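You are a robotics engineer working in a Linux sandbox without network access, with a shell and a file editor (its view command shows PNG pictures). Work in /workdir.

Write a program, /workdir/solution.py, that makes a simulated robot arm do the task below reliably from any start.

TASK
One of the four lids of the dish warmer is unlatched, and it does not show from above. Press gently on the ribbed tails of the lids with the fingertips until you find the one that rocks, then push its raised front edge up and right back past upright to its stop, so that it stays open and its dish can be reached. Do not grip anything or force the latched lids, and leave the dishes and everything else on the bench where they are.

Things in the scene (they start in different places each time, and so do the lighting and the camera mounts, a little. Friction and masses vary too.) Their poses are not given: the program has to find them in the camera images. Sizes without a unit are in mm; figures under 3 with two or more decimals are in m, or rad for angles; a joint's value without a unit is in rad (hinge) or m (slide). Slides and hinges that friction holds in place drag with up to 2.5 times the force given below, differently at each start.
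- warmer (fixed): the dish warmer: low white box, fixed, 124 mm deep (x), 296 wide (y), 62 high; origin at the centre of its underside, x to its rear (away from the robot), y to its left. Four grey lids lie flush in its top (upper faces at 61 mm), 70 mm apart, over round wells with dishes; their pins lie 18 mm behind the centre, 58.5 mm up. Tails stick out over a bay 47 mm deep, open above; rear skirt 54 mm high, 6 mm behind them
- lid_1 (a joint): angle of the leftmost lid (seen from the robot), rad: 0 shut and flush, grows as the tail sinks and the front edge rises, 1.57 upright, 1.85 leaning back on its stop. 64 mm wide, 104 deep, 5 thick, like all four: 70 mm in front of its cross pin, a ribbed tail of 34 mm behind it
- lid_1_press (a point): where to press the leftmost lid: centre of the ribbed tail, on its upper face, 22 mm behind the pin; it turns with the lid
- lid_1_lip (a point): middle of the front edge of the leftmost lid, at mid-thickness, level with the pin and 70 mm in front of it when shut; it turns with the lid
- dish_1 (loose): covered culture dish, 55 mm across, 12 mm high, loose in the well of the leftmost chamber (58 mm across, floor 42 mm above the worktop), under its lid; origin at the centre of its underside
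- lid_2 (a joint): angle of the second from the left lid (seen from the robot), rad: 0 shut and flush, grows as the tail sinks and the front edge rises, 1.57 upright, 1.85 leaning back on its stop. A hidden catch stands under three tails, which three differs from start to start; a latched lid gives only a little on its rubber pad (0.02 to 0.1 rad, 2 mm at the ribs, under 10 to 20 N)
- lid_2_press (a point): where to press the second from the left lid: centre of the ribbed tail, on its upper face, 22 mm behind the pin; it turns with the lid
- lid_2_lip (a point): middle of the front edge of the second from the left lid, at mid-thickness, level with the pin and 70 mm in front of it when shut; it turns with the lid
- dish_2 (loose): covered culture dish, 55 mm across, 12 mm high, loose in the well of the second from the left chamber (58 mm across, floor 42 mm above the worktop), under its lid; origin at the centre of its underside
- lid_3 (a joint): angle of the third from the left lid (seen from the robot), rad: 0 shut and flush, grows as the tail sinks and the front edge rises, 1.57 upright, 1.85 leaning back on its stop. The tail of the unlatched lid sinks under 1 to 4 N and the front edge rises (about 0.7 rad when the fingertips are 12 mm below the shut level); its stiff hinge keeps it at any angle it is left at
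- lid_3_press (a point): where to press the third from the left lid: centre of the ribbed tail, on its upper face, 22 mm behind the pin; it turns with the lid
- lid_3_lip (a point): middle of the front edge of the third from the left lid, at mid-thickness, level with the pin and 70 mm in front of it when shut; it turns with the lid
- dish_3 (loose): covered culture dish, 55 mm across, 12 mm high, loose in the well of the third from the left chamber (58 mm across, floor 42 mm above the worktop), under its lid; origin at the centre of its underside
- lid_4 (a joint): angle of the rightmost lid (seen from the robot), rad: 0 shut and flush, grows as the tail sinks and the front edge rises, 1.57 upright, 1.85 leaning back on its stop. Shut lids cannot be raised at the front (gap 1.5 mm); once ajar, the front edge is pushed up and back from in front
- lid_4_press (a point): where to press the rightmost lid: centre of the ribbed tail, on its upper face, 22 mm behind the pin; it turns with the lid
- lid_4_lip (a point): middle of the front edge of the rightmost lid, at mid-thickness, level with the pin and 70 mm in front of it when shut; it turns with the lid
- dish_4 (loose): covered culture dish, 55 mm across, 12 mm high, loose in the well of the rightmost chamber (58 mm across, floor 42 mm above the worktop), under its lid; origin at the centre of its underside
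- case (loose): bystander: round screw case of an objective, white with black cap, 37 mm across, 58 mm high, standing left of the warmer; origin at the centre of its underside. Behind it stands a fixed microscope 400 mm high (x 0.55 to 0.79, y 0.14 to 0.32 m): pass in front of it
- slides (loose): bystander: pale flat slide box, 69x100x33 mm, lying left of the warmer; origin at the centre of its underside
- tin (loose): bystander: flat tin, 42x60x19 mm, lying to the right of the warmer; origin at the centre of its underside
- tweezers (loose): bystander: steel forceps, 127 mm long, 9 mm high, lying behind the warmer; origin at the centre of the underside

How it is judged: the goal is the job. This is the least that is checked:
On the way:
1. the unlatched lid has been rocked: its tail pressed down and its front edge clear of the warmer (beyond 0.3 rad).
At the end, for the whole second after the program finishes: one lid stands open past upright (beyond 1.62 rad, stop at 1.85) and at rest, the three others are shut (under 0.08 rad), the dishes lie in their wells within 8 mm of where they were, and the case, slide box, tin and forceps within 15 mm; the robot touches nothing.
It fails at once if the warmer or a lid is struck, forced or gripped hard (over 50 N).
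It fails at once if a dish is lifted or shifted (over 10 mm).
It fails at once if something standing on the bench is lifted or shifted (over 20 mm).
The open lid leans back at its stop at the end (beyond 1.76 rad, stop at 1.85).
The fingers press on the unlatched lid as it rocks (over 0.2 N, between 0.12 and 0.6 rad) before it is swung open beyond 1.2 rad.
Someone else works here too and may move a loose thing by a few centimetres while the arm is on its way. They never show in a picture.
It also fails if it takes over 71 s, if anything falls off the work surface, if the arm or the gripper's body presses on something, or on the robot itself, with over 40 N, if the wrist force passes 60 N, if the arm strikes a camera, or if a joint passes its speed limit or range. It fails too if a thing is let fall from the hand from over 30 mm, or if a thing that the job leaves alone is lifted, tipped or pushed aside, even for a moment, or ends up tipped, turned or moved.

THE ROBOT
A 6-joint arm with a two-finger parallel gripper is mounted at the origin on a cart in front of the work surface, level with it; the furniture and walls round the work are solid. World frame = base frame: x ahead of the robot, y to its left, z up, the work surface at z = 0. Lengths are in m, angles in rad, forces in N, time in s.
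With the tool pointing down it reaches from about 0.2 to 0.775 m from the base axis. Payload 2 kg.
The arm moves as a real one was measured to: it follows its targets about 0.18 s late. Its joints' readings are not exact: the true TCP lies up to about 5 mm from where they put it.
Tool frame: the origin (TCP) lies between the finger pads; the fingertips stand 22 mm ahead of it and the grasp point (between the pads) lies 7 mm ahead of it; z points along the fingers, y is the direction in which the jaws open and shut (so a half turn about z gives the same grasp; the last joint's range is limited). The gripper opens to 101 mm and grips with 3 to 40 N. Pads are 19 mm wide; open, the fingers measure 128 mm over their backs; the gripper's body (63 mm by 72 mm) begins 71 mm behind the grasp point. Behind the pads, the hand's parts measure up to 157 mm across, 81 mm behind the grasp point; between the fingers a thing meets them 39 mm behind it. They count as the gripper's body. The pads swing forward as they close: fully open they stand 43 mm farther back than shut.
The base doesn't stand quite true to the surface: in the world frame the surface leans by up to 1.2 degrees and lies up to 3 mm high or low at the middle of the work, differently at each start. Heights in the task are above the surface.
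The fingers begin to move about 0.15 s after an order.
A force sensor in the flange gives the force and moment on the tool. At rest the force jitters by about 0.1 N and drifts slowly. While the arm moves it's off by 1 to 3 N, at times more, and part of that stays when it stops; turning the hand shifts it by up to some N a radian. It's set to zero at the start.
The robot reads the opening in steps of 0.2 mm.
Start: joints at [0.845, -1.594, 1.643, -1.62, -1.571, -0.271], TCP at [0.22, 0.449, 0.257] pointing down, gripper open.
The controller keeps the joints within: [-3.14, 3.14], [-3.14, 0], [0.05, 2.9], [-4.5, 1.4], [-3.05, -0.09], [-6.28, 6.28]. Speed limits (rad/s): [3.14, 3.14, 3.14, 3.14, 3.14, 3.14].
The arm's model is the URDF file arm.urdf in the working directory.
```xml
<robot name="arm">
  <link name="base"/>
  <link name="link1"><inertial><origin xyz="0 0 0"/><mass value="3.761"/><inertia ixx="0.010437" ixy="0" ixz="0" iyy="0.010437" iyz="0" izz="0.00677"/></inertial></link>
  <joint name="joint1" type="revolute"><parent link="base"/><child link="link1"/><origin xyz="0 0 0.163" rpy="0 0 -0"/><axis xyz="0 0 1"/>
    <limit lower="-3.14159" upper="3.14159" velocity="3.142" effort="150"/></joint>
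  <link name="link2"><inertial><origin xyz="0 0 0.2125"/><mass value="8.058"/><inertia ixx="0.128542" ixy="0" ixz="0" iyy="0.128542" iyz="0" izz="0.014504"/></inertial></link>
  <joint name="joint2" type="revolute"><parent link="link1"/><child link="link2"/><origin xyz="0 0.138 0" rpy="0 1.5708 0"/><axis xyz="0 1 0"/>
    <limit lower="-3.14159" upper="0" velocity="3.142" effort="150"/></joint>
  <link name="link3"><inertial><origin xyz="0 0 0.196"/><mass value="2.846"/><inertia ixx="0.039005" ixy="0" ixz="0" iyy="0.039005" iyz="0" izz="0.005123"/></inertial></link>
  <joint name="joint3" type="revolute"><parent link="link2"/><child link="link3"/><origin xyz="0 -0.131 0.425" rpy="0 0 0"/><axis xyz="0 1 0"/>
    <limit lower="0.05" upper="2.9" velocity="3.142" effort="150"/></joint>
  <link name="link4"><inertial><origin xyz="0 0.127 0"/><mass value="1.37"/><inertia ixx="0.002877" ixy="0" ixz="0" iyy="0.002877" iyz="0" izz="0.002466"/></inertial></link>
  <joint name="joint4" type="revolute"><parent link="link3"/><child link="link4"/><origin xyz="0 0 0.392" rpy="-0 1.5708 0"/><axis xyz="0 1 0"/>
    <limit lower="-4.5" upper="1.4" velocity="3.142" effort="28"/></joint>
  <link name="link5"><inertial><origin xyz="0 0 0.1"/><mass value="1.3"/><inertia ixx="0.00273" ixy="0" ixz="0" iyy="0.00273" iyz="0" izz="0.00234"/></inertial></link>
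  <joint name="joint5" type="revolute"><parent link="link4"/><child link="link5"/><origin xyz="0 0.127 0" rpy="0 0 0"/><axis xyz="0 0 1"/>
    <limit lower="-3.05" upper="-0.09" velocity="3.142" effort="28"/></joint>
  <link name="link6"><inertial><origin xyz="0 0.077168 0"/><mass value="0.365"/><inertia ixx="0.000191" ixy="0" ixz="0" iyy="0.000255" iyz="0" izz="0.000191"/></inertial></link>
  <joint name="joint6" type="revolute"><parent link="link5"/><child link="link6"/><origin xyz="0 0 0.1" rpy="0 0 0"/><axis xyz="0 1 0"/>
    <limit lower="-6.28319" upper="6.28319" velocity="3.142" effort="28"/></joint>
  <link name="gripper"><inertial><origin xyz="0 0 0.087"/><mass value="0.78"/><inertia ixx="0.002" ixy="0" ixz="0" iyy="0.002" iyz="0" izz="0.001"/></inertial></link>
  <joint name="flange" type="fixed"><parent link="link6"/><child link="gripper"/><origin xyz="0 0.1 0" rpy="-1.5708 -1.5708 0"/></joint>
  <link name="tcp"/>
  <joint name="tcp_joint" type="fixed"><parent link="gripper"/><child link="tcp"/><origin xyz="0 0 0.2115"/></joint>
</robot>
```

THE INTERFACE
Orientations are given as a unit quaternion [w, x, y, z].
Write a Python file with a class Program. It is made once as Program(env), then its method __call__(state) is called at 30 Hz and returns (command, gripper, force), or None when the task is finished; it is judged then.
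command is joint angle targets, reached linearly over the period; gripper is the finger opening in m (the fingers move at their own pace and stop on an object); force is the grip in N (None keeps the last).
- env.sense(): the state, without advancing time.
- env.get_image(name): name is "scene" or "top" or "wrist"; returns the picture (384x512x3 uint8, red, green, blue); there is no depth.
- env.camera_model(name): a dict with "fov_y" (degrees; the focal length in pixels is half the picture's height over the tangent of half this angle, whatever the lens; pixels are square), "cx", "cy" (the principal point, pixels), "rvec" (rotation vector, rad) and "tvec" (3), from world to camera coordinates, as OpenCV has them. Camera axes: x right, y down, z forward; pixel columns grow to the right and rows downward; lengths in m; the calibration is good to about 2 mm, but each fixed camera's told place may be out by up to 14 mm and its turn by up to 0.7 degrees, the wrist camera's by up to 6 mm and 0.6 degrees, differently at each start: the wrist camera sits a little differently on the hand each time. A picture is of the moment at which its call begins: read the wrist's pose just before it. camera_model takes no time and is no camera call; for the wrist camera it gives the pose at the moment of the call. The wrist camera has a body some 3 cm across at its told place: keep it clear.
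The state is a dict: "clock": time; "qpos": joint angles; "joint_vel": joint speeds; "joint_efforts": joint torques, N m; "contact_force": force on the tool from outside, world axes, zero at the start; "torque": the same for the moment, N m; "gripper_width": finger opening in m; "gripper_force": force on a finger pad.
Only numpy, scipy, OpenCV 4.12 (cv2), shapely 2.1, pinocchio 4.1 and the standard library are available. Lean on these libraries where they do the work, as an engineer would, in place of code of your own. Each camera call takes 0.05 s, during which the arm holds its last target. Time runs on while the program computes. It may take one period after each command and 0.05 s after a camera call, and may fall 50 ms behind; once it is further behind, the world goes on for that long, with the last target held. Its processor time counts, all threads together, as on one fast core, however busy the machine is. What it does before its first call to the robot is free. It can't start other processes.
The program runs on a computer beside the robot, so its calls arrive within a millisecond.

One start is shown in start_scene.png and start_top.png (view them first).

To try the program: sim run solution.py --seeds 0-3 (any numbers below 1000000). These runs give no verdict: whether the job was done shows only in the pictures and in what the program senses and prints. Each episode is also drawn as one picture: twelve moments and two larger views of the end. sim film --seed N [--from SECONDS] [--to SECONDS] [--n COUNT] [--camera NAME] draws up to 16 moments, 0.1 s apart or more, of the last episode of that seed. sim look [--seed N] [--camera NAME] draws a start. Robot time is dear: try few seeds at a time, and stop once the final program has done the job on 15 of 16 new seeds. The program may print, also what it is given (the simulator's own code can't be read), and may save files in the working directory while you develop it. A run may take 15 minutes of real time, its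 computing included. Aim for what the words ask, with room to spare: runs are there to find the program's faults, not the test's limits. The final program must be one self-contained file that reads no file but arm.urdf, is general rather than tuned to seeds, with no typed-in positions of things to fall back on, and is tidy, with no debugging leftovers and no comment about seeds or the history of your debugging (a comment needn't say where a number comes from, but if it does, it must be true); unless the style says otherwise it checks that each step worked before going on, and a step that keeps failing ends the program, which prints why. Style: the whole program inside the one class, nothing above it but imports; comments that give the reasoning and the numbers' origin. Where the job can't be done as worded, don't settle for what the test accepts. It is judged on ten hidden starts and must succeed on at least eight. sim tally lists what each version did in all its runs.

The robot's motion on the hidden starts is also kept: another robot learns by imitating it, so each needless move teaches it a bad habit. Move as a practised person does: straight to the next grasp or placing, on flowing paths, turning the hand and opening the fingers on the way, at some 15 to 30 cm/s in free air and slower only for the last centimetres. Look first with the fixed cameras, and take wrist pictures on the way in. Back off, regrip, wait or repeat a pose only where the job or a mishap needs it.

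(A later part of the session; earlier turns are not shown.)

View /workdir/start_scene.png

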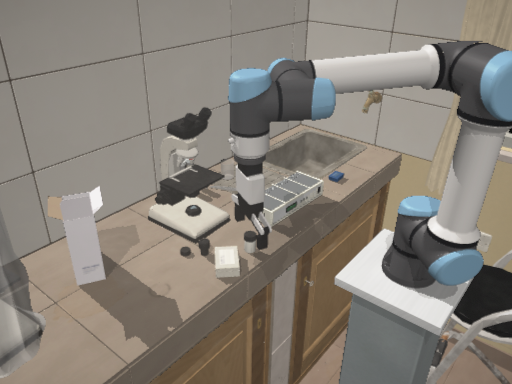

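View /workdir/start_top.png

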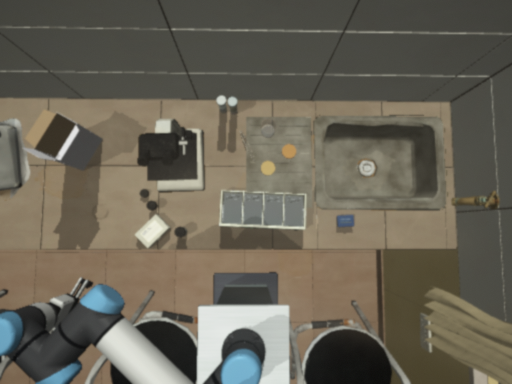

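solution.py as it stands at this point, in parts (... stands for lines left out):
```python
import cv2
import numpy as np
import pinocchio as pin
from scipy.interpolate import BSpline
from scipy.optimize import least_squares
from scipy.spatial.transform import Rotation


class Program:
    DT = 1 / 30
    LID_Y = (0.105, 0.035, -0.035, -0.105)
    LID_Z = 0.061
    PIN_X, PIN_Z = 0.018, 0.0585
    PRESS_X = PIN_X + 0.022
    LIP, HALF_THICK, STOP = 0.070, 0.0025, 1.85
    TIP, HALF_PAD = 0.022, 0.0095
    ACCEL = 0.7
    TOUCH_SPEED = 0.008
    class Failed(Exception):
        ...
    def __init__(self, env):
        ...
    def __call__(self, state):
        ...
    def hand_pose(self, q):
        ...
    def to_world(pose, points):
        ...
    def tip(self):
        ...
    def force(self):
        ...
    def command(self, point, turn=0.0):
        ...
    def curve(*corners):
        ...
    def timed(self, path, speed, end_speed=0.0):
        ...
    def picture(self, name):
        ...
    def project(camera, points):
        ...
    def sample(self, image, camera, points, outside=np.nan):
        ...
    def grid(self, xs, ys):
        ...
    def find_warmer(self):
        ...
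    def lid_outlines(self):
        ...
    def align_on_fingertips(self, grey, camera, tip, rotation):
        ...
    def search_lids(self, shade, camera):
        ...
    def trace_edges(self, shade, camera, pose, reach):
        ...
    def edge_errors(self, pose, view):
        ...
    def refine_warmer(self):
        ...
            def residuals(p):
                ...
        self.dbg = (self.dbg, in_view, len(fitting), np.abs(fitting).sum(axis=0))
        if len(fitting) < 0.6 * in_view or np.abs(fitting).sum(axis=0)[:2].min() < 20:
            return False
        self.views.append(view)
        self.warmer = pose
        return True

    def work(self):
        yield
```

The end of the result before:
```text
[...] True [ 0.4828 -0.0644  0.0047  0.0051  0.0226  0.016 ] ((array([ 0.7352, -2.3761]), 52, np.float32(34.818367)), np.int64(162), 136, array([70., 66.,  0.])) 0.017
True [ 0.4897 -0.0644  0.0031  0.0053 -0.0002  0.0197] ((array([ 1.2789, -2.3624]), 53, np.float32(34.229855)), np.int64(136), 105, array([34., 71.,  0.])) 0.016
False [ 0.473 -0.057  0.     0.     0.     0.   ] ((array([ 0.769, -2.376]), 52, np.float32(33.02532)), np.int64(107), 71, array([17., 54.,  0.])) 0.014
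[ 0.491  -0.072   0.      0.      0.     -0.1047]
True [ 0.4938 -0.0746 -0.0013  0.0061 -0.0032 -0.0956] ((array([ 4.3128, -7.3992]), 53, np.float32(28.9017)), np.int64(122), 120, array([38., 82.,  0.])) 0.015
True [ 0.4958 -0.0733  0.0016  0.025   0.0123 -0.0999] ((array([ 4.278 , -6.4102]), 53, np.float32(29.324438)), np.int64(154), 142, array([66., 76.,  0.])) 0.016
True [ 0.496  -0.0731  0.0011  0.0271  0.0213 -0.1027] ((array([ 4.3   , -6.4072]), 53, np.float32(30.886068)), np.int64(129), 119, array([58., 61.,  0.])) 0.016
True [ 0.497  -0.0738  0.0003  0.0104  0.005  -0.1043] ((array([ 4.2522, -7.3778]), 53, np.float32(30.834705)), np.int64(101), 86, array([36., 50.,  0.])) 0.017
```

```bash
cd /workdir; python3 -c "
import glob,pickle,cv2,numpy as np
rows=[np.hstack([cv2.resize(e[2][r:r+110,90:330],None,fx=4,fy=4,interpolation=cv2.INTER_CUBIC) for e,r in zip(pickle.load(open(f,'rb'))[3:6:2],(15,110))]) for f in sorted(glob.glob('d/v_*'))]
cv2.imwrite('m.png',np.vstack(rows)[...,::-1])"
```

View /workdir/m.png

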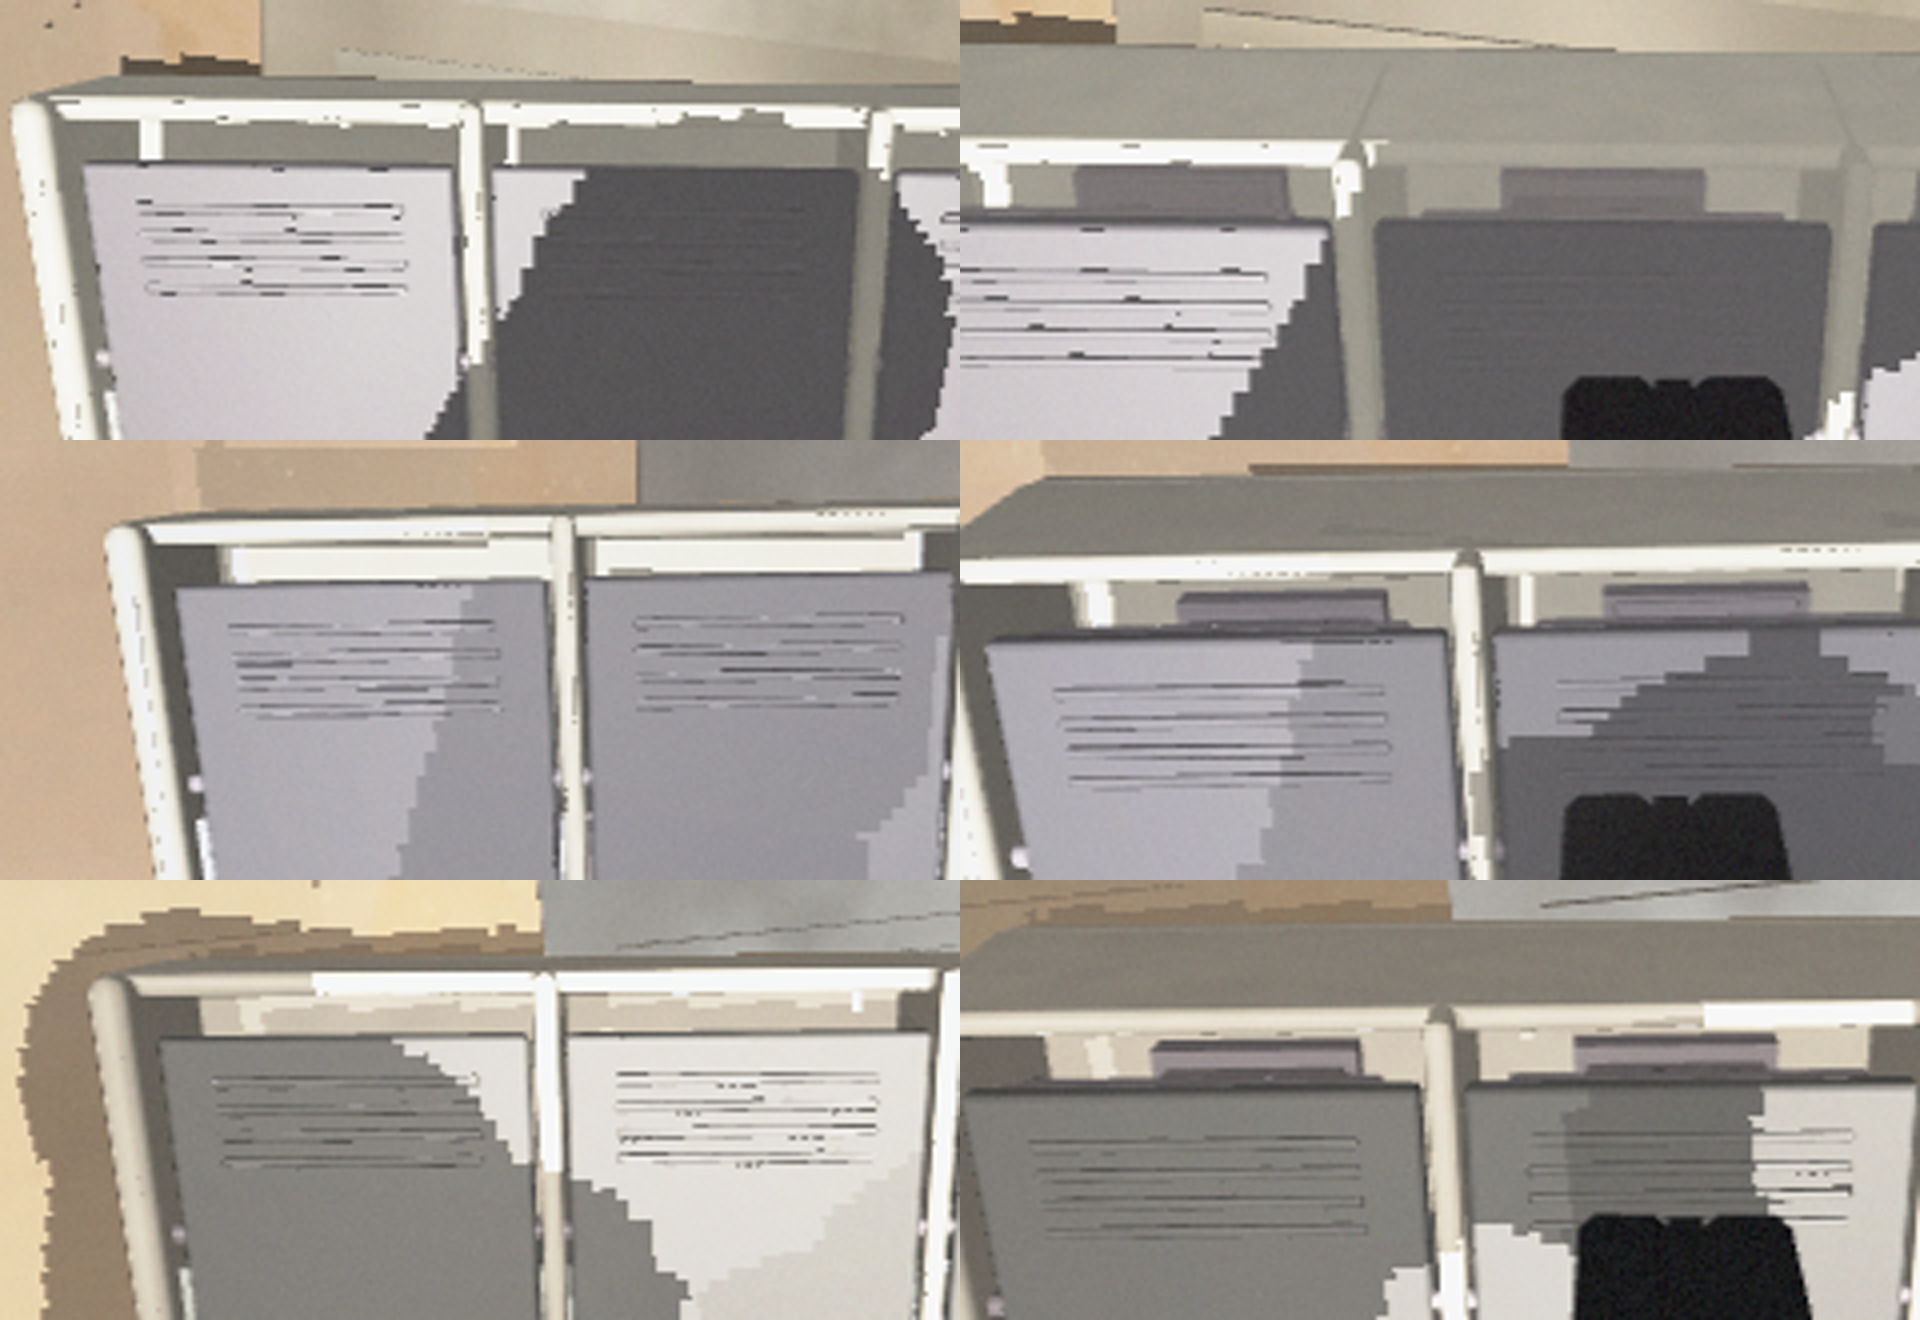

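```bash
cd /workdir; python3 - <<'E'
s=open('solution.py').read()
s=s[:s.index('    def work(self):')]+'''    # ---- job
    def glide(self, path, speed=0.25, end_speed=0.0):
        for point in self.timed(path, speed, end_speed):
            yield self.command(point)

    def approach(self):
        start, y = self.tip(), self.LID_Y[0]
        rotation = self.hand_pose(self.q)[1]
        turn = np.arctan2(rotation[1, 0], rotation[0, 0]) - self.frame[5]
        path = self.curve(start, (-0.10, y + 0.04, 0.21), (-0.03, y, 0.19), (self.PRESS_X, y, 0.15),
                          (self.PRESS_X, y, self.LID_Z + 0.009))
        points = self.timed(path, 0.28, self.TOUCH_SPEED)
        next_picture = -0.025
        for i, point in enumerate(points):
            s = min(1.0, (i + 1) / (0.65 * len(points)))
            yield self.command(point, turn * (1 - s * s * (3 - 2 * s)))
            if len(self.views) < 2 and self.tip()[0] > next_picture:
                next_picture = self.tip()[0] + 0.015
                print(self.tip(), self.refine_warmer(), self.warmer, self.dbg)

    def press(self, y, level):
        zero = self.force()[2]
        z = self.target[2]
        while self.tip()[2] > level - 0.012:
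            z -= self.TOUCH_SPEED * self.DT
            yield self.command((self.PRESS_X, y, z))
            if self.force()[2] - zero > 8:
                return self.tip()[2] < level - 0.007
        return True

    def behind_lip(self, y, angle):
        return np.array([self.PIN_X - self.LIP * np.cos(angle) - self.HALF_THICK * np.sin(angle) - self.HALF_PAD,
                         y, self.PIN_Z + self.LIP * np.sin(angle) - 0.014])

    def work(self):
        self.q = np.array(self.state["qpos"], float)
        self.warmer = self.find_warmer()
        print(self.warmer, self.dbg)
        self.frame, self.easing = self.warmer.copy(), self.warmer.copy()
        yield from self.approach()
        level = self.LID_Z
        x = self.PRESS_X
        for n, y in enumerate(self.LID_Y):
            if n:
                yield from self.glide(self.curve(self.target, (x, self.target[1], level + 0.022), (x, y, level + 0.022), (x, y, level + 0.005)), end_speed=self.TOUCH_SPEED)
            if (yield from self.press(y, level)):
                break
            level = self.tip()[2] + 0.001
        else:
            raise self.Failed("none")
        print("lid", n + 1)
        arc = [self.behind_lip(y, a) for a in (0.6, 0.85, 1.1, 1.35, 1.57, 1.68)]
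        yield from self.glide(self.curve(self.target, (x, y, 0.085), (0.015, y, 0.14), (-0.06, y, 0.14), (-0.078, y, 0.085), *arc), 0.12, 0.012)
        zero = self.force()[0]
        while self.tip()[0] < 0.032 and zero - self.force()[0] < 6:
            yield self.command(self.target + (0.012 * self.DT, 0, 0))
        yield from self.glide(self.curve(self.target, self.target + (-0.025, 0, 0), self.target + (-0.04, 0, 0.04)))
        for _ in range(8):
            yield self.command(self.target)
'''
open('solution.py','w').write(s)
E
cat > mk.sh <<'E'
# wraps solution.py with a logger
sed 's/^class Program:/class Base:/' solution.py > dev.py
cat >> dev.py <<'F'

import pickle
np.set_printoptions(precision=4,suppress=True,linewidth=200)
class Program(Base):
    def __init__(s,env):
        super().__init__(env);s.L=[];s.I=[]
    def picture(s,n):
        st=s.env.sense();c=s.env.camera_model(n);r=super().picture(n);s.I.append((n,c,r[0],None,st));return r
    def __call__(s,st):
        r=super().__call__(st)
        if hasattr(s,'target'): s.L.append(np.r_[st['clock'],s.target*1e3,s.tip()*1e3,s.force(),st['torque']])
        if r is None:
            s.picture('wrist');s.picture('scene');s.picture('top')
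            n=f'd/r_{int(s.I[0][2].sum())%100000}.pk';print(n);pickle.dump((np.array(s.L),s.I,s.warmer),open(n,'wb'))
        return r
F
E
sh mk.sh; sim run dev.py --seeds 3-4
```

```text
seed 3: stopped at 8.01 s: the force at the wrist passed 60 N (8.01 s)
  peaks (forces smoothed over 0.04 s; joint_speed as a share of its limit): {'wrist_N': 62.72, 'joint_speed': 0.26}
  printed:
    [ 0.467  -0.141   0.      0.      0.      0.1047] 0.6377087235450745
    [-0.0198  0.1155  0.1801] True [ 0.4794 -0.1287 -0.0002  0.0057 -0.0244  0.0952] ((array([1.2563, 3.6198]), 55, np.float32(28.963566)), np.int64(146), 106, array([30., 76.,  0.]))
    [-0.0032  0.1095  0.1685] False [ 0.4794 -0.1287 -0.0002  0.0057 -0.0244  0.0952] ((array([1.7593, 3.6131]), 54, np.float32(30.367834)), np.int64(148), 92, array([15., 77.,  0.]))
    [0.0128 0.1026 0.1501] False [ 0.4794 -0.1287 -0.0002  0.0057 -0.0244  0.0952] ((array([0.7898, 3.6213]), 54, np.float32(30.686836)), np.int64(128), 74, array([ 9., 65.,  0.]))
    [0.0297 0.1015 0.1165] False [ 0.4794 -0.1287 -0.0002  0.0057 -0.0244  0.0952] ((array([0.8414, 3.6601]), 54, np.float32(29.69439)), np.int64(95), 59, array([12., 47.,  0.]))
    lid 1
seed 4: ran (12.67 s)
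  peaks (forces smoothed over 0.04 s; joint_speed as a share of its limit): {'wrist_N': 13.69, 'joint_speed': 0.24}
  printed:
    [ 0.473 -0.057  0.     0.     0.     0.   ] 0.6920576095581055
    [-0.02    0.1155  0.1799] True [ 0.4832 -0.0636  0.0038  0.0025  0.0133  0.0129] ((array([ 0.7114, -1.42  ]), 52, np.float32(37.14437)), np.int64(119), 109, array([54., 55.,  0.]))
    [-0.0031  0.1113  0.168 ] True [ 0.4821 -0.0632  0.0035  0.0094  0.0353  0.0099] ((array([ 1.2112, -2.3682]), 51, np.float32(37.2928)), np.int64(116), 96, array([36., 60.,  0.]))
    lid 2
    d/r_27682.pk
seed 3 drawn, picture: /workdir/pics/film_7_3.png
seed 4 drawn, picture: /workdir/pics/film_7_4.png
2 run
```

View /workdir/pics/film_7_3.png

View /workdir/pics/film_7_4.png

```bash
cd /workdir; cat > l.py <<'E'
import pickle,sys,numpy as np
L=pickle.load(open(f'd/r_{sys.argv[1]}.pk','rb'))[0]
for r in L[::int(sys.argv[4])]:
    if float(sys.argv[2])<r[0]<float(sys.argv[3]): print('%.2f | %.1f %.0f %.1f | %.1f %.0f %.2f | %.1f %.1f %.1f'%tuple(r[:10]))
E
python3 l.py 27682 2.2 13 1
```

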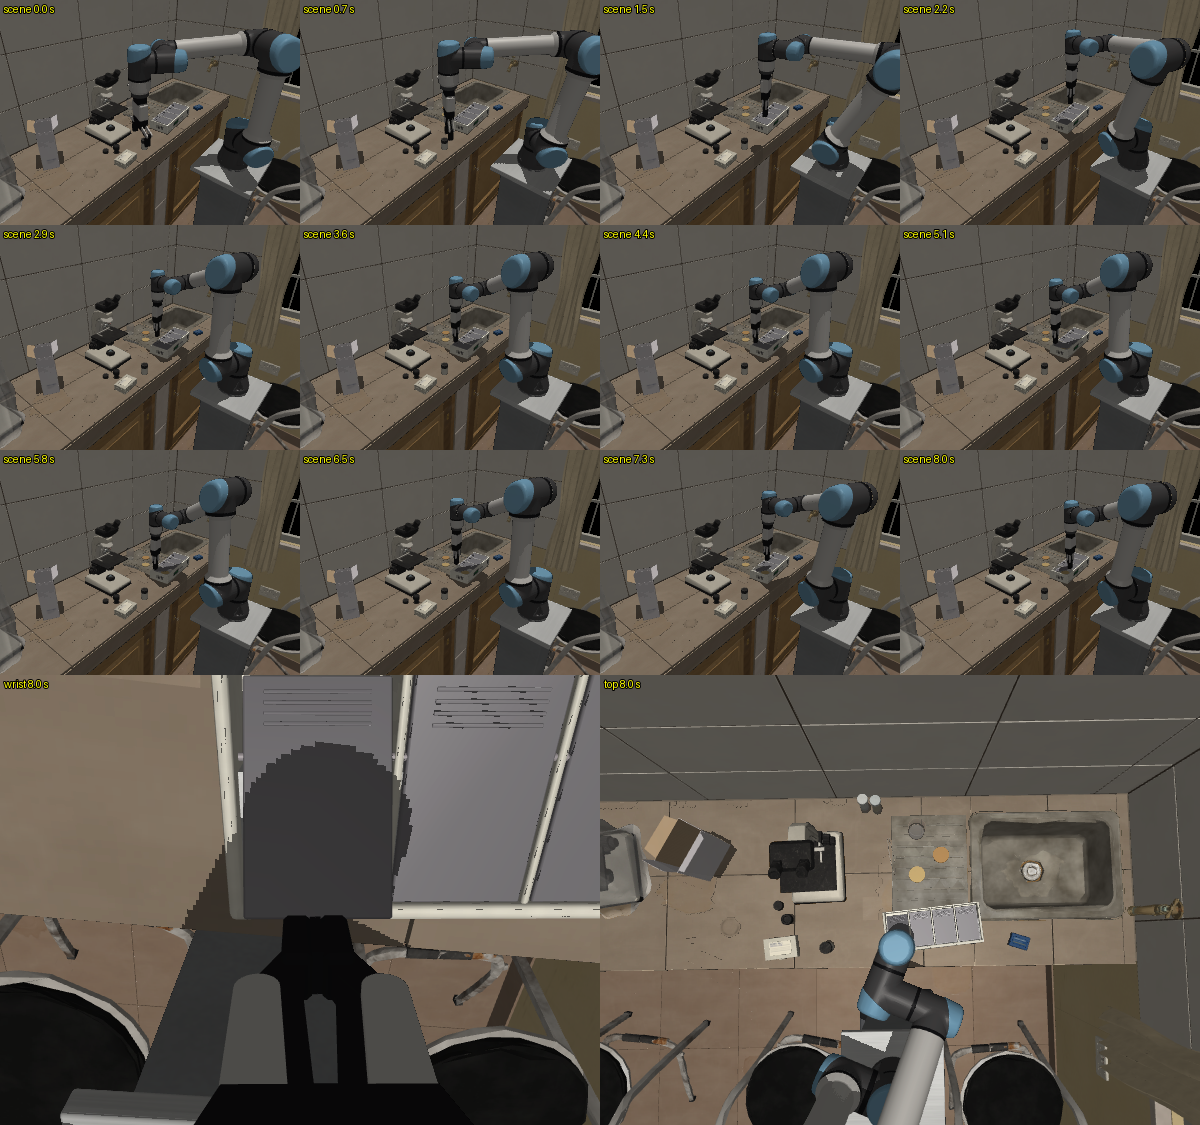

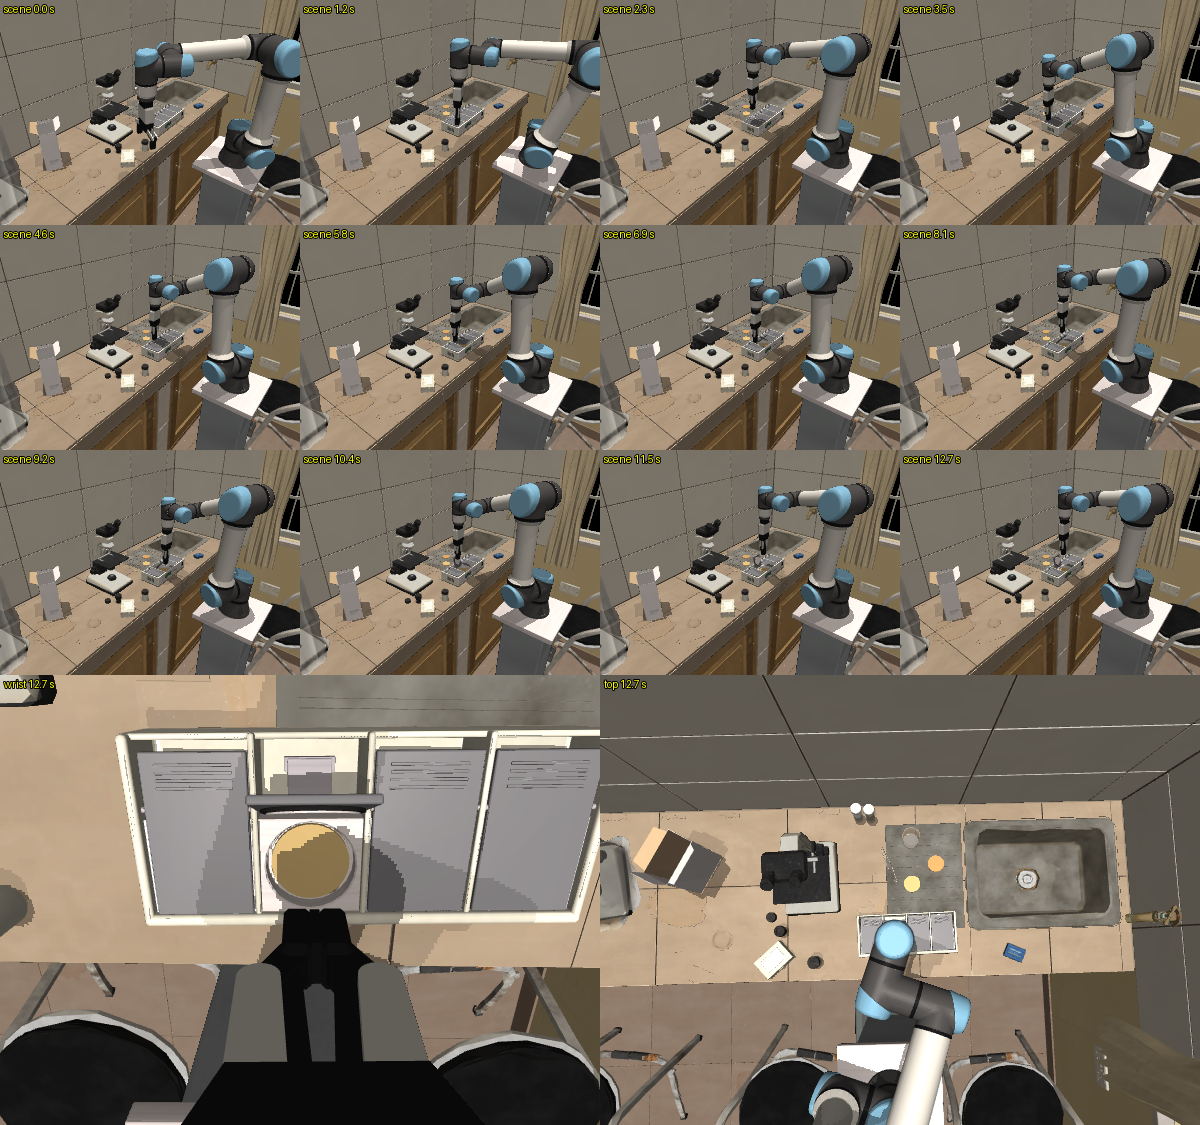

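```text
2.28 | 31.3 105 127.9 | 6.0 110 156.33 | 0.1 5.9 -0.0
2.32 | 34.1 105 119.3 | 8.2 111 152.20 | -1.0 6.5 0.9
2.35 | 36.1 105 111.1 | 10.7 111 148.08 | 0.6 5.9 0.8
2.38 | 37.5 105 103.6 | 13.7 110 143.36 | 0.0 5.5 1.0
2.42 | 38.5 105 96.8 | 17.0 110 137.82 | -0.2 5.9 0.7
2.45 | 39.1 105 90.8 | 20.4 110 131.64 | 0.5 5.3 1.5
2.48 | 39.5 105 85.5 | 23.7 109 125.02 | 0.4 5.6 0.6
2.52 | 39.8 105 81.0 | 26.7 108 118.34 | 0.5 6.0 0.6
2.55 | 39.9 105 77.3 | 29.4 108 111.74 | 0.2 5.2 -0.0
2.58 | 40.0 105 74.3 | 31.6 107 105.28 | 0.7 5.9 0.1
2.62 | 40.0 105 72.2 | 33.5 107 99.28 | 0.9 5.1 0.1
2.65 | 40.0 105 71.1 | 35.0 107 93.77 | 0.3 5.6 0.6
2.68 | 40.0 105 70.0 | 36.1 106 88.79 | -0.2 6.2 0.3
2.72 | 40.0 105 69.7 | 37.0 106 84.52 | -0.1 6.3 -0.4
2.75 | 40.0 105 69.5 | 37.7 106 80.92 | 0.3 5.9 -0.0
2.78 | 40.0 105 69.2 | 38.2 106 77.98 | -0.1 5.6 0.0
2.82 | 40.0 105 68.9 | 38.6 106 75.69 | 0.7 6.0 0.3
2.85 | 40.0 105 68.7 | 38.9 105 73.93 | 0.5 6.1 -0.1
2.88 | 40.0 105 68.4 | 39.3 105 72.67 | 0.1 6.2 0.3
2.92 | 40.0 105 68.1 | 39.4 105 71.59 | 0.5 6.1 0.1
2.95 | 40.0 105 67.9 | 39.5 105 70.74 | 0.3 6.1 0.1
2.98 | 40.0 105 67.6 | 39.6 105 70.09 | 0.3 5.7 -0.0
3.02 | 40.0 105 67.3 | 39.7 105 69.59 | -0.1 5.6 0.2
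3.05 | 40.0 105 67.1 | 39.8 105 69.14 | -0.1 5.5 0.1
3.08 | 40.0 105 66.8 | 39.8 105 68.74 | 0.1 5.7 0.2
3.12 | 40.0 105 66.5 | 39.9 105 68.40 | -0.2 5.8 0.7
3.15 | 40.0 105 66.3 | 39.9 105 68.07 | -0.0 5.9 0.7
3.18 | 40.0 105 66.0 | 39.9 105 67.76 | 0.3 5.9 0.8
3.22 | 40.0 105 65.7 | 39.9 105 67.46 | 0.3 6.0 0.7
3.25 | 40.0 105 65.5 | 40.0 105 67.20 | 0.1 5.9 0.3
3.28 | 40.0 105 65.2 | 40.0 105 66.92 | 0.4 5.8 0.5
3.32 | 40.0 105 64.9 | 40.0 105 66.61 | 0.5 5.7 0.9
3.35 | 40.0 105 64.7 | 40.0 105 66.34 | 0.6 6.3 1.0
3.38 | 40.0 105 64.4 | 40.0 105 66.07 | 0.8 6.1 0.9
3.42 | 40.0 105 64.1 | 40.0 105 65.80 | 0.6 5.7 0.6
3.45 | 40.0 105 63.9 | 40.0 105 65.52 | 1.2 5.4 0.8
3.48 | 40.0 105 63.6 | 40.0 105 65.26 | 1.0 5.9 0.6
3.52 | 40.0 105 63.3 | 40.0 105 65.00 | 0.8 5.9 0.6
3.55 | 40.0 105 63.1 | 40.0 105 64.71 | 0.7 5.8 0.5
3.58 | 40.0 105 62.8 | 40.0 105 64.46 | 0.8 5.8 0.9
3.62 | 40.0 105 62.5 | 40.0 105 64.21 | 0.9 5.9 0.5
3.65 | 40.0 105 62.3 | 40.0 105 63.95 | 1.0 6.0 0.2
3.68 | 40.0 105 62.0 | 40.0 105 63.67 | 1.0 6.1 0.4
3.72 | 40.0 105 61.7 | 40.0 105 63.41 | 0.7 5.9 0.5
3.75 | 40.0 105 61.5 | 40.0 105 63.11 | 0.2 6.1 3.5
3.78 | 40.0 105 61.2 | 40.0 105 62.99 | -0.4 6.3 3.6
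3.82 | 40.0 105 60.9 | 40.1 105 62.76 | -0.6 6.4 5.0
3.85 | 40.0 105 60.7 | 40.1 105 62.58 | -1.8 6.5 7.5
3.88 | 40.0 105 61.0 | 40.1 105 62.41 | -3.1 6.7 9.5
3.92 | 40.0 105 62.1 | 40.2 105 62.27 | -3.9 6.9 11.9
3.95 | 40.0 105 63.9 | 40.2 105 62.13 | -4.2 6.9 13.5
3.98 | 40.0 104 66.3 | 40.2 105 62.05 | -4.8 6.9 14.4
4.02 | 40.0 102 69.0 | 40.2 105 62.14 | -3.2 6.9 10.0
4.05 | 40.0 99 71.8 | 40.1 105 62.47 | -1.2 7.2 4.7
4.08 | 40.0 95 74.3 | 40.0 105 63.03 | 0.1 6.1 -0.7
4.12 | 40.0 90 76.5 | 39.9 104 64.07 | 0.3 6.4 -0.6
4.15 | 40.0 84 78.2 | 39.9 103 65.59 | -0.2 6.0 -0.4
4.18 | 40.0 77 79.5 | 39.9 101 67.46 | -0.1 5.8 -0.3
4.22 | 40.0 69 80.2 | 40.0 99 69.49 | 1.2 6.7 -0.2
4.25 | 40.0 62 80.3 | 40.1 96 71.54 | 0.4 6.7 -0.8
4.28 | 40.0 56 79.8 | 40.2 92 73.48 | 0.6 6.8 -1.3
4.32 | 40.0 50 78.9 | 40.2 87 75.18 | 0.6 6.5 -0.6
4.35 | 40.0 45 77.6 | 40.3 82 76.58 | -0.0 6.4 -0.2
4.38 | 40.0 41 76.0 | 40.4 76 77.56 | -0.0 6.4 -0.0
4.42 | 40.0 38 74.2 | 40.5 70 78.17 | 0.4 6.3 0.9
4.45 | 40.0 36 72.2 | 40.5 64 78.27 | 0.0 5.5 0.2
4.48 | 40.0 35 70.4 | 40.4 59 77.94 | 0.0 5.5 -0.6
4.52 | 40.0 35 69.0 | 40.4 54 77.28 | -0.0 5.8 0.2
4.55 | 40.0 35 68.4 | 40.4 49 76.26 | 0.4 6.1 -0.2
4.58 | 40.0 35 68.1 | 40.3 46 74.99 | 0.2 6.1 -0.2
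4.62 | 40.0 35 67.9 | 40.3 43 73.70 | 0.4 5.6 -0.2
4.65 | 40.0 35 67.6 | 40.2 41 72.39 | 0.8 5.7 -0.1
4.68 | 40.0 35 67.3 | 40.1 39 71.29 | 0.8 5.4 -0.8
4.72 | 40.0 35 67.1 | 40.0 38 70.35 | 0.3 5.8 -0.3
4.75 | 40.0 35 66.8 | 40.0 37 69.63 | 0.5 5.9 0.6
4.78 | 40.0 35 66.5 | 40.0 36 69.00 | 0.2 5.6 0.7
4.82 | 40.0 35 66.3 | 40.0 36 68.51 | 0.6 5.7 0.6
4.85 | 40.0 35 66.0 | 40.0 36 68.04 | 0.4 5.9 0.7
4.88 | 40.0 35 65.7 | 40.0 35 67.64 | 0.3 5.9 0.4
4.92 | 40.0 35 65.5 | 40.0 35 67.31 | 0.9 6.4 0.4
4.95 | 40.0 35 65.2 | 40.0 35 67.03 | 0.4 6.3 0.4
4.98 | 40.0 35 64.9 | 40.0 35 66.70 | 0.2 6.1 0.5
5.02 | 40.0 35 64.7 | 40.0 35 66.41 | 0.5 6.2 0.3
5.05 | 40.0 35 64.4 | 40.0 35 66.13 | 0.6 6.2 0.0
5.08 | 40.0 35 64.1 | 40.0 35 65.84 | 0.5 6.6 -0.0
5.12 | 40.0 35 63.9 | 40.0 35 65.58 | 0.4 6.2 -0.1
5.15 | 40.0 35 63.6 | 40.0 35 65.29 | 0.2 6.7 0.1
5.18 | 40.0 35 63.3 | 40.0 35 65.05 | 0.4 6.2 0.0
5.22 | 40.0 35 63.1 | 40.0 35 64.72 | 0.7 6.2 -0.0
5.25 | 40.0 35 62.8 | 40.0 35 64.49 | 0.4 6.1 0.2
5.28 | 40.0 35 62.5 | 40.0 35 64.22 | 0.3 5.9 0.7
5.32 | 40.0 35 62.3 | 40.0 35 63.96 | -1.3 6.2 5.5
5.35 | 40.0 35 62.0 | 40.1 35 63.85 | -1.5 6.3 5.6
5.38 | 40.0 35 61.7 | 40.1 35 63.68 | -1.6 6.8 5.9
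5.42 | 40.0 35 61.5 | 40.1 35 63.45 | -1.2 7.1 6.2
5.45 | 40.0 35 61.2 | 40.1 35 63.18 | -1.3 6.9 5.8
5.48 | 40.0 35 60.9 | 40.2 35 62.98 | -0.9 6.8 6.4
5.52 | 40.0 35 60.7 | 40.2 35 62.72 | -0.4 6.7 6.4
5.55 | 40.0 35 60.4 | 40.2 35 62.48 | -0.7 6.6 6.6
5.58 | 40.0 35 60.1 | 40.3 35 62.26 | -0.3 7.0 6.8
5.62 | 40.0 35 59.9 | 40.3 35 61.97 | -0.5 6.8 6.4
5.65 | 40.0 35 59.6 | 40.3 35 61.74 | -0.2 6.6 6.2
5.68 | 40.0 35 59.3 | 40.3 35 61.46 | -0.4 6.9 6.5
5.72 | 40.0 35 59.1 | 40.3 35 61.21 | -0.3 6.5 6.8
5.75 | 40.0 35 58.8 | 40.3 35 60.94 | -0.4 6.7 6.5
5.78 | 40.0 35 58.5 | 40.3 35 60.70 | -0.4 6.7 6.5
5.82 | 40.0 35 58.3 | 40.3 35 60.42 | -0.7 6.4 6.8
5.85 | 40.0 35 58.0 | 40.3 35 60.12 | -0.6 6.6 6.7
5.88 | 40.0 35 57.7 | 40.3 35 59.88 | -0.7 6.5 6.7
5.92 | 40.0 35 57.5 | 40.3 35 59.63 | -0.8 6.4 6.6
5.95 | 40.0 35 57.2 | 40.3 35 59.38 | -1.1 6.3 6.7
5.98 | 40.0 35 56.9 | 40.3 35 59.05 | -0.9 6.3 7.0
6.02 | 40.0 35 56.7 | 40.3 35 58.81 | -0.9 6.5 7.1
6.05 | 40.0 35 56.4 | 40.3 35 58.56 | -1.1 6.5 6.8
6.08 | 40.0 35 56.1 | 40.2 35 58.25 | -1.4 6.3 7.0
6.12 | 40.0 35 55.9 | 40.2 35 58.00 | -2.0 6.3 6.9
6.15 | 40.0 35 55.6 | 40.2 35 57.69 | -2.0 6.2 6.9
6.18 | 40.0 35 55.3 | 40.2 35 57.45 | -2.2 6.0 7.5
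6.22 | 40.0 35 55.1 | 40.1 35 57.17 | -1.7 6.2 7.6
6.25 | 40.0 35 54.8 | 40.2 35 56.91 | -1.9 5.9 7.5
6.28 | 40.0 35 54.5 | 40.2 35 56.62 | -2.1 5.7 7.6
6.32 | 40.0 35 54.3 | 40.2 35 56.37 | -1.8 5.6 7.8
6.35 | 40.0 35 54.0 | 40.2 35 56.13 | -1.9 5.3 7.6
6.38 | 40.0 35 53.7 | 40.2 35 55.87 | -1.0 5.2 7.6
6.42 | 40.0 35 53.5 | 40.3 35 55.66 | -1.0 5.1 7.6
6.45 | 40.0 35 53.2 | 40.3 35 55.38 | -0.9 5.6 7.3
6.48 | 40.0 35 52.9 | 40.3 35 55.12 | -1.0 5.6 7.1
6.52 | 40.0 35 52.7 | 40.3 35 54.83 | -0.8 5.7 7.4
6.55 | 40.0 35 52.4 | 40.3 35 54.59 | -0.6 5.4 7.3
6.58 | 40.0 35 52.1 | 40.4 35 54.31 | -0.9 5.6 7.3
6.62 | 40.0 35 51.9 | 40.3 35 54.05 | -0.6 5.6 7.4
6.65 | 40.0 35 51.6 | 40.4 35 53.80 | -0.3 5.3 7.4
6.68 | 40.0 35 51.3 | 40.4 35 53.52 | -0.4 5.4 7.2
6.72 | 40.0 35 51.1 | 40.4 35 53.26 | -0.0 5.2 6.6
6.75 | 40.0 35 50.8 | 40.4 35 53.00 | 0.3 5.4 6.9
6.78 | 40.0 35 50.5 | 40.4 35 52.72 | 0.2 5.5 6.9
6.82 | 40.0 35 50.3 | 40.4 35 52.50 | 0.5 5.6 6.5
6.85 | 40.0 35 50.0 | 40.4 35 52.18 | 0.5 5.6 6.8
6.88 | 40.0 35 49.7 | 40.4 35 51.92 | 0.9 5.4 6.6
6.92 | 40.0 35 49.5 | 40.4 35 51.64 | 0.8 5.4 6.6
6.95 | 40.0 35 50.7 | 40.4 35 51.41 | 1.0 5.5 6.7
6.98 | 40.0 35 52.0 | 40.5 35 51.19 | 1.2 5.2 6.4
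7.02 | 39.9 35 53.3 | 40.4 35 50.89 | 0.9 5.3 6.3
7.05 | 39.9 35 55.7 | 40.4 35 50.83 | 0.9 5.4 5.8
7.08 | 39.7 35 59.0 | 40.3 35 51.02 | 1.7 5.1 2.8
7.12 | 39.4 35 62.8 | 40.2 35 51.47 | 1.8 5.2 -0.2
7.15 | 39.0 35 66.7 | 40.0 35 52.12 | 0.7 5.1 -0.3
7.18 | 38.4 35 70.6 | 39.8 35 53.37 | 1.2 5.6 -0.7
7.22 | 37.7 35 74.5 | 39.7 35 55.24 | 0.7 5.4 -0.8
7.25 | 37.0 35 78.4 | 39.5 35 57.64 | 0.6 5.9 -0.9
7.28 | 36.0 35 82.2 | 39.3 35 60.39 | 1.2 5.9 -0.7
7.32 | 35.0 35 86.0 | 39.0 35 63.52 | 1.0 5.6 -0.1
7.35 | 33.8 35 89.8 | 38.6 35 66.91 | 0.6 6.0 -0.6
7.38 | 32.4 35 93.5 | 38.1 35 70.39 | 0.4 5.8 -0.8
7.42 | 30.9 35 97.1 | 37.5 35 73.99 | 0.3 6.0 -0.9
7.45 | 29.3 35 100.7 | 36.7 35 77.66 | 0.2 5.6 -0.8
7.48 | 27.4 35 104.2 | 35.8 35 81.37 | -0.1 5.5 -0.2
7.52 | 25.5 35 107.7 | 34.8 35 85.06 | -0.4 5.7 -0.6
7.55 | 23.3 35 111.0 | 33.6 35 88.75 | 0.7 5.9 0.3
7.58 | 21.0 35 114.2 | 32.3 35 92.40 | 0.2 5.8 -0.8
7.62 | 18.5 35 117.2 | 30.8 35 96.01 | 0.7 5.7 -0.2
7.65 | 15.8 35 120.1 | 29.2 35 99.56 | 0.5 6.5 -0.3
7.68 | 12.9 35 122.8 | 27.3 35 102.99 | 0.8 5.5 -0.3
7.72 | 9.9 35 125.4 | 25.4 35 106.44 | 0.9 5.8 0.1
7.75 | 6.7 35 127.7 | 23.2 35 109.68 | 1.2 6.1 -0.5
7.78 | 3.3 35 129.7 | 20.9 35 112.86 | 1.1 5.6 -0.3
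7.82 | -0.2 35 131.6 | 18.5 35 115.91 | 1.6 5.4 -0.2
7.85 | -3.8 35 133.1 | 15.8 35 118.77 | 1.2 5.9 0.1
7.88 | -7.5 35 134.5 | 13.0 35 121.45 | 2.6 5.9 0.1
7.92 | -11.3 35 135.5 | 10.0 35 123.90 | 0.8 6.8 0.0
7.95 | -15.2 35 136.3 | 6.8 35 126.24 | 0.7 7.1 -0.1
7.98 | -19.1 35 136.9 | 3.6 35 128.32 | 0.8 6.6 -0.1
8.02 | -23.0 35 137.2 | 0.2 35 130.19 | 0.4 5.9 0.4
8.05 | -27.0 35 137.2 | -3.3 35 131.81 | 1.1 5.7 0.0
8.08 | -30.9 35 136.9 | -7.0 35 133.15 | 0.7 5.5 -0.3
8.12 | -34.8 35 136.4 | -10.7 35 134.29 | 0.9 5.5 -0.4
8.15 | -38.7 35 135.6 | -14.5 35 135.10 | 0.9 5.3 0.4
8.18 | -42.5 35 134.5 | -18.3 35 135.75 | 0.9 5.3 0.1
8.22 | -46.2 35 133.0 | -22.1 35 136.12 | 0.6 6.3 0.1
8.25 | -49.7 35 131.3 | -26.0 35 136.14 | 1.0 6.1 1.0
8.28 | -53.0 35 129.2 | -29.8 35 135.96 | 0.6 6.1 0.8
8.32 | -56.2 35 126.8 | -33.6 35 135.51 | 0.9 6.5 0.1
8.35 | -59.0 35 124.0 | -37.4 35 134.70 | 0.6 6.3 0.3
8.38 | -61.6 35 121.0 | -41.1 35 133.60 | 0.3 5.7 0.1
8.42 | -63.9 35 117.8 | -44.7 35 132.17 | -0.2 5.8 0.1
8.45 | -65.9 35 114.4 | -48.1 35 130.46 | -0.3 5.9 0.2
8.48 | -67.6 35 110.8 | -51.3 35 128.44 | -0.1 6.0 0.8
8.52 | -69.0 35 107.1 | -54.3 35 126.13 | -0.2 5.7 0.1
8.55 | -70.0 35 103.3 | -57.1 35 123.53 | 0.2 5.6 0.1
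8.58 | -70.6 35 99.4 | -59.6 35 120.72 | -0.2 4.9 0.2
8.62 | -70.6 35 95.5 | -61.9 35 117.67 | 0.5 5.2 0.6
8.65 | -69.8 35 91.6 | -63.9 35 114.43 | 0.5 5.3 0.3
8.68 | -67.9 35 88.4 | -65.5 35 110.99 | 0.5 5.9 0.3
8.72 | -64.9 35 86.4 | -66.8 35 107.43 | -0.5 6.3 0.2
8.75 | -61.0 35 85.4 | -67.7 35 103.77 | -0.4 5.6 -0.4
8.78 | -57.1 35 85.5 | -67.9 35 100.16 | -0.2 6.1 0.9
8.82 | -53.3 35 86.4 | -67.6 35 96.83 | -0.5 5.4 -0.3
8.85 | -49.6 35 87.9 | -66.4 35 93.99 | -0.9 5.9 -0.5
8.88 | -46.3 35 90.1 | -64.6 35 91.77 | -0.1 6.2 0.3
8.92 | -43.3 35 92.6 | -62.3 35 90.19 | -0.5 6.0 -0.4
8.95 | -40.4 35 95.3 | -59.6 35 89.34 | 0.1 5.9 -0.3
8.98 | -37.5 35 98.0 | -56.7 35 89.17 | 0.3 5.9 -1.1
9.02 | -34.4 35 100.4 | -53.7 35 89.59 | 0.2 5.8 -0.8
9.05 | -31.1 35 102.7 | -50.6 35 90.67 | -0.9 5.7 -0.1
9.08 | -27.8 35 104.8 | -47.5 35 92.13 | -0.1 5.7 0.3
9.12 | -24.3 35 106.7 | -44.4 35 93.92 | 0.1 5.5 0.5
9.15 | -20.7 35 108.3 | -41.3 35 95.91 | 0.1 6.3 0.6
9.18 | -17.0 35 109.7 | -38.2 35 97.96 | -4.0 6.6 1.8
9.22 | -13.3 35 111.0 | -35.2 35 99.99 | -9.7 7.0 9.8
9.25 | -9.5 35 111.9 | -32.0 35 102.04 | -5.1 6.1 4.5
9.28 | -5.6 35 112.8 | -28.5 35 103.97 | -3.8 5.7 2.7
9.32 | -1.7 35 113.4 | -24.9 35 105.75 | -3.2 6.6 2.8
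9.35 | 2.2 35 113.8 | -21.4 35 107.30 | -3.1 6.4 3.0
9.38 | 6.0 35 114.1 | -17.7 35 108.72 | -2.5 6.4 2.3
9.42 | 9.0 35 114.2 | -14.0 35 109.97 | -2.5 6.8 1.8
9.45 | 11.3 35 114.2 | -10.2 35 111.00 | -1.5 6.0 2.3
9.48 | 12.8 35 114.1 | -6.5 35 111.88 | -1.2 6.6 2.0
9.52 | 13.6 35 114.1 | -2.8 35 112.56 | -0.7 6.1 1.6
9.55 | 14.0 35 114.1 | 0.6 35 113.05 | -0.5 6.6 1.8
9.58 | 14.4 35 114.1 | 3.6 35 113.37 | -0.6 6.0 1.1
9.62 | 14.8 35 114.1 | 6.1 35 113.55 | -1.0 5.9 0.2
9.65 | 15.2 35 114.1 | 8.1 35 113.64 | -0.4 6.0 -0.3
9.68 | 15.6 35 114.1 | 9.7 35 113.67 | -0.8 6.2 -1.0
9.72 | 16.0 35 114.1 | 11.0 35 113.70 | -1.3 6.0 -1.3
9.75 | 16.4 35 114.1 | 12.1 35 113.75 | -1.2 5.8 -1.1
9.78 | 16.8 35 114.1 | 13.0 35 113.80 | -1.2 5.5 -1.3
9.82 | 17.2 35 114.1 | 13.7 35 113.84 | -0.8 5.3 -1.1
9.85 | 17.6 35 114.1 | 14.3 35 113.86 | -1.3 5.3 -1.2
9.88 | 18.0 35 114.1 | 14.9 35 113.87 | -1.6 5.4 -0.6
9.92 | 18.4 35 114.1 | 15.4 35 113.91 | -1.5 5.6 -0.9
9.95 | 18.8 35 114.1 | 15.9 35 113.90 | -1.5 5.4 -1.2
9.98 | 19.2 35 114.1 | 16.3 35 113.86 | -1.0 5.2 -0.9
10.02 | 19.6 35 114.1 | 16.8 35 113.92 | -1.5 5.6 -1.3
10.05 | 20.0 35 114.1 | 17.2 35 113.90 | -2.2 6.0 -1.2
10.08 | 20.4 35 114.1 | 17.6 35 113.90 | -1.8 6.3 -1.2
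10.12 | 20.8 35 114.1 | 18.1 35 113.88 | -1.6 5.9 -1.2
10.15 | 21.2 35 114.1 | 18.5 35 113.94 | -2.0 5.8 -0.9
10.18 | 21.6 35 114.1 | 18.9 35 113.92 | -1.7 6.1 -0.7
10.22 | 22.0 35 114.1 | 19.3 35 113.89 | -1.6 6.2 -0.7
10.25 | 22.4 35 114.1 | 19.7 35 113.92 | -1.7 6.1 -0.9
10.28 | 22.8 35 114.1 | 20.1 35 113.91 | -1.9 5.7 -0.7
10.32 | 23.2 35 114.1 | 20.4 35 113.87 | -4.3 5.8 -0.4
10.35 | 22.9 35 114.1 | 20.6 35 113.76 | -6.6 6.0 1.4
10.38 | 21.8 35 114.1 | 20.8 35 113.74 | -9.2 5.9 3.1
10.42 | 19.9 35 114.3 | 21.0 35 113.74 | -11.7 6.2 4.4
10.45 | 17.3 35 114.7 | 21.1 35 113.70 | -12.9 5.9 5.3
10.48 | 14.1 35 115.5 | 21.1 35 113.74 | -11.4 5.9 4.8
10.52 | 10.3 35 117.1 | 20.8 35 113.77 | -8.1 5.9 2.3
10.55 | 6.1 35 119.5 | 20.2 35 113.90 | -1.7 5.7 -1.0
10.58 | 1.8 35 123.0 | 19.3 35 114.27 | 1.0 5.7 -0.4
10.62 | -2.5 35 127.7 | 17.5 35 114.85 | 0.7 6.0 -0.5
10.65 | -6.3 35 132.8 | 15.1 35 115.82 | 0.9 5.3 -1.0
10.68 | -9.2 35 137.5 | 12.2 35 117.22 | 0.4 5.8 -0.5
10.72 | -11.4 35 141.8 | 8.9 35 119.31 | 0.6 5.0 -1.6
10.75 | -13.2 35 145.5 | 5.4 35 122.10 | 0.3 5.2 -1.6
10.78 | -14.6 35 148.6 | 2.1 35 125.51 | 0.4 5.2 -1.4
10.82 | -15.5 35 151.0 | -1.1 35 129.18 | 0.3 5.8 -0.8
10.85 | -16.2 35 152.7 | -4.0 35 132.99 | 0.1 6.3 -0.4
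10.88 | -16.6 35 153.7 | -6.6 35 136.70 | -0.4 6.3 -0.0
10.92 | -16.8 35 154.1 | -8.8 35 140.17 | 0.2 6.2 -0.6
10.95 | -16.8 35 154.1 | -10.6 35 143.32 | 0.8 6.0 0.3
10.98 | -16.8 35 154.1 | -12.1 35 146.03 | 0.8 6.0 0.2
11.02 | -16.8 35 154.1 | -13.3 35 148.26 | 0.3 5.8 0.5
11.05 | -16.8 35 154.1 | -14.2 35 149.88 | 0.2 6.1 0.5
11.08 | -16.8 35 154.1 | -14.9 35 151.10 | 0.4 6.0 0.4
11.12 | -16.8 35 154.1 | -15.4 35 152.01 | -0.0 5.9 0.2
11.15 | -16.8 35 154.1 | -15.8 35 152.65 | 0.2 5.8 -0.0
11.18 | -16.8 35 154.1 | -16.1 35 153.06 | 0.5 5.7 -0.2
11.22 | -16.8 35 154.1 | -16.3 35 153.38 | 0.2 5.8 0.2
```

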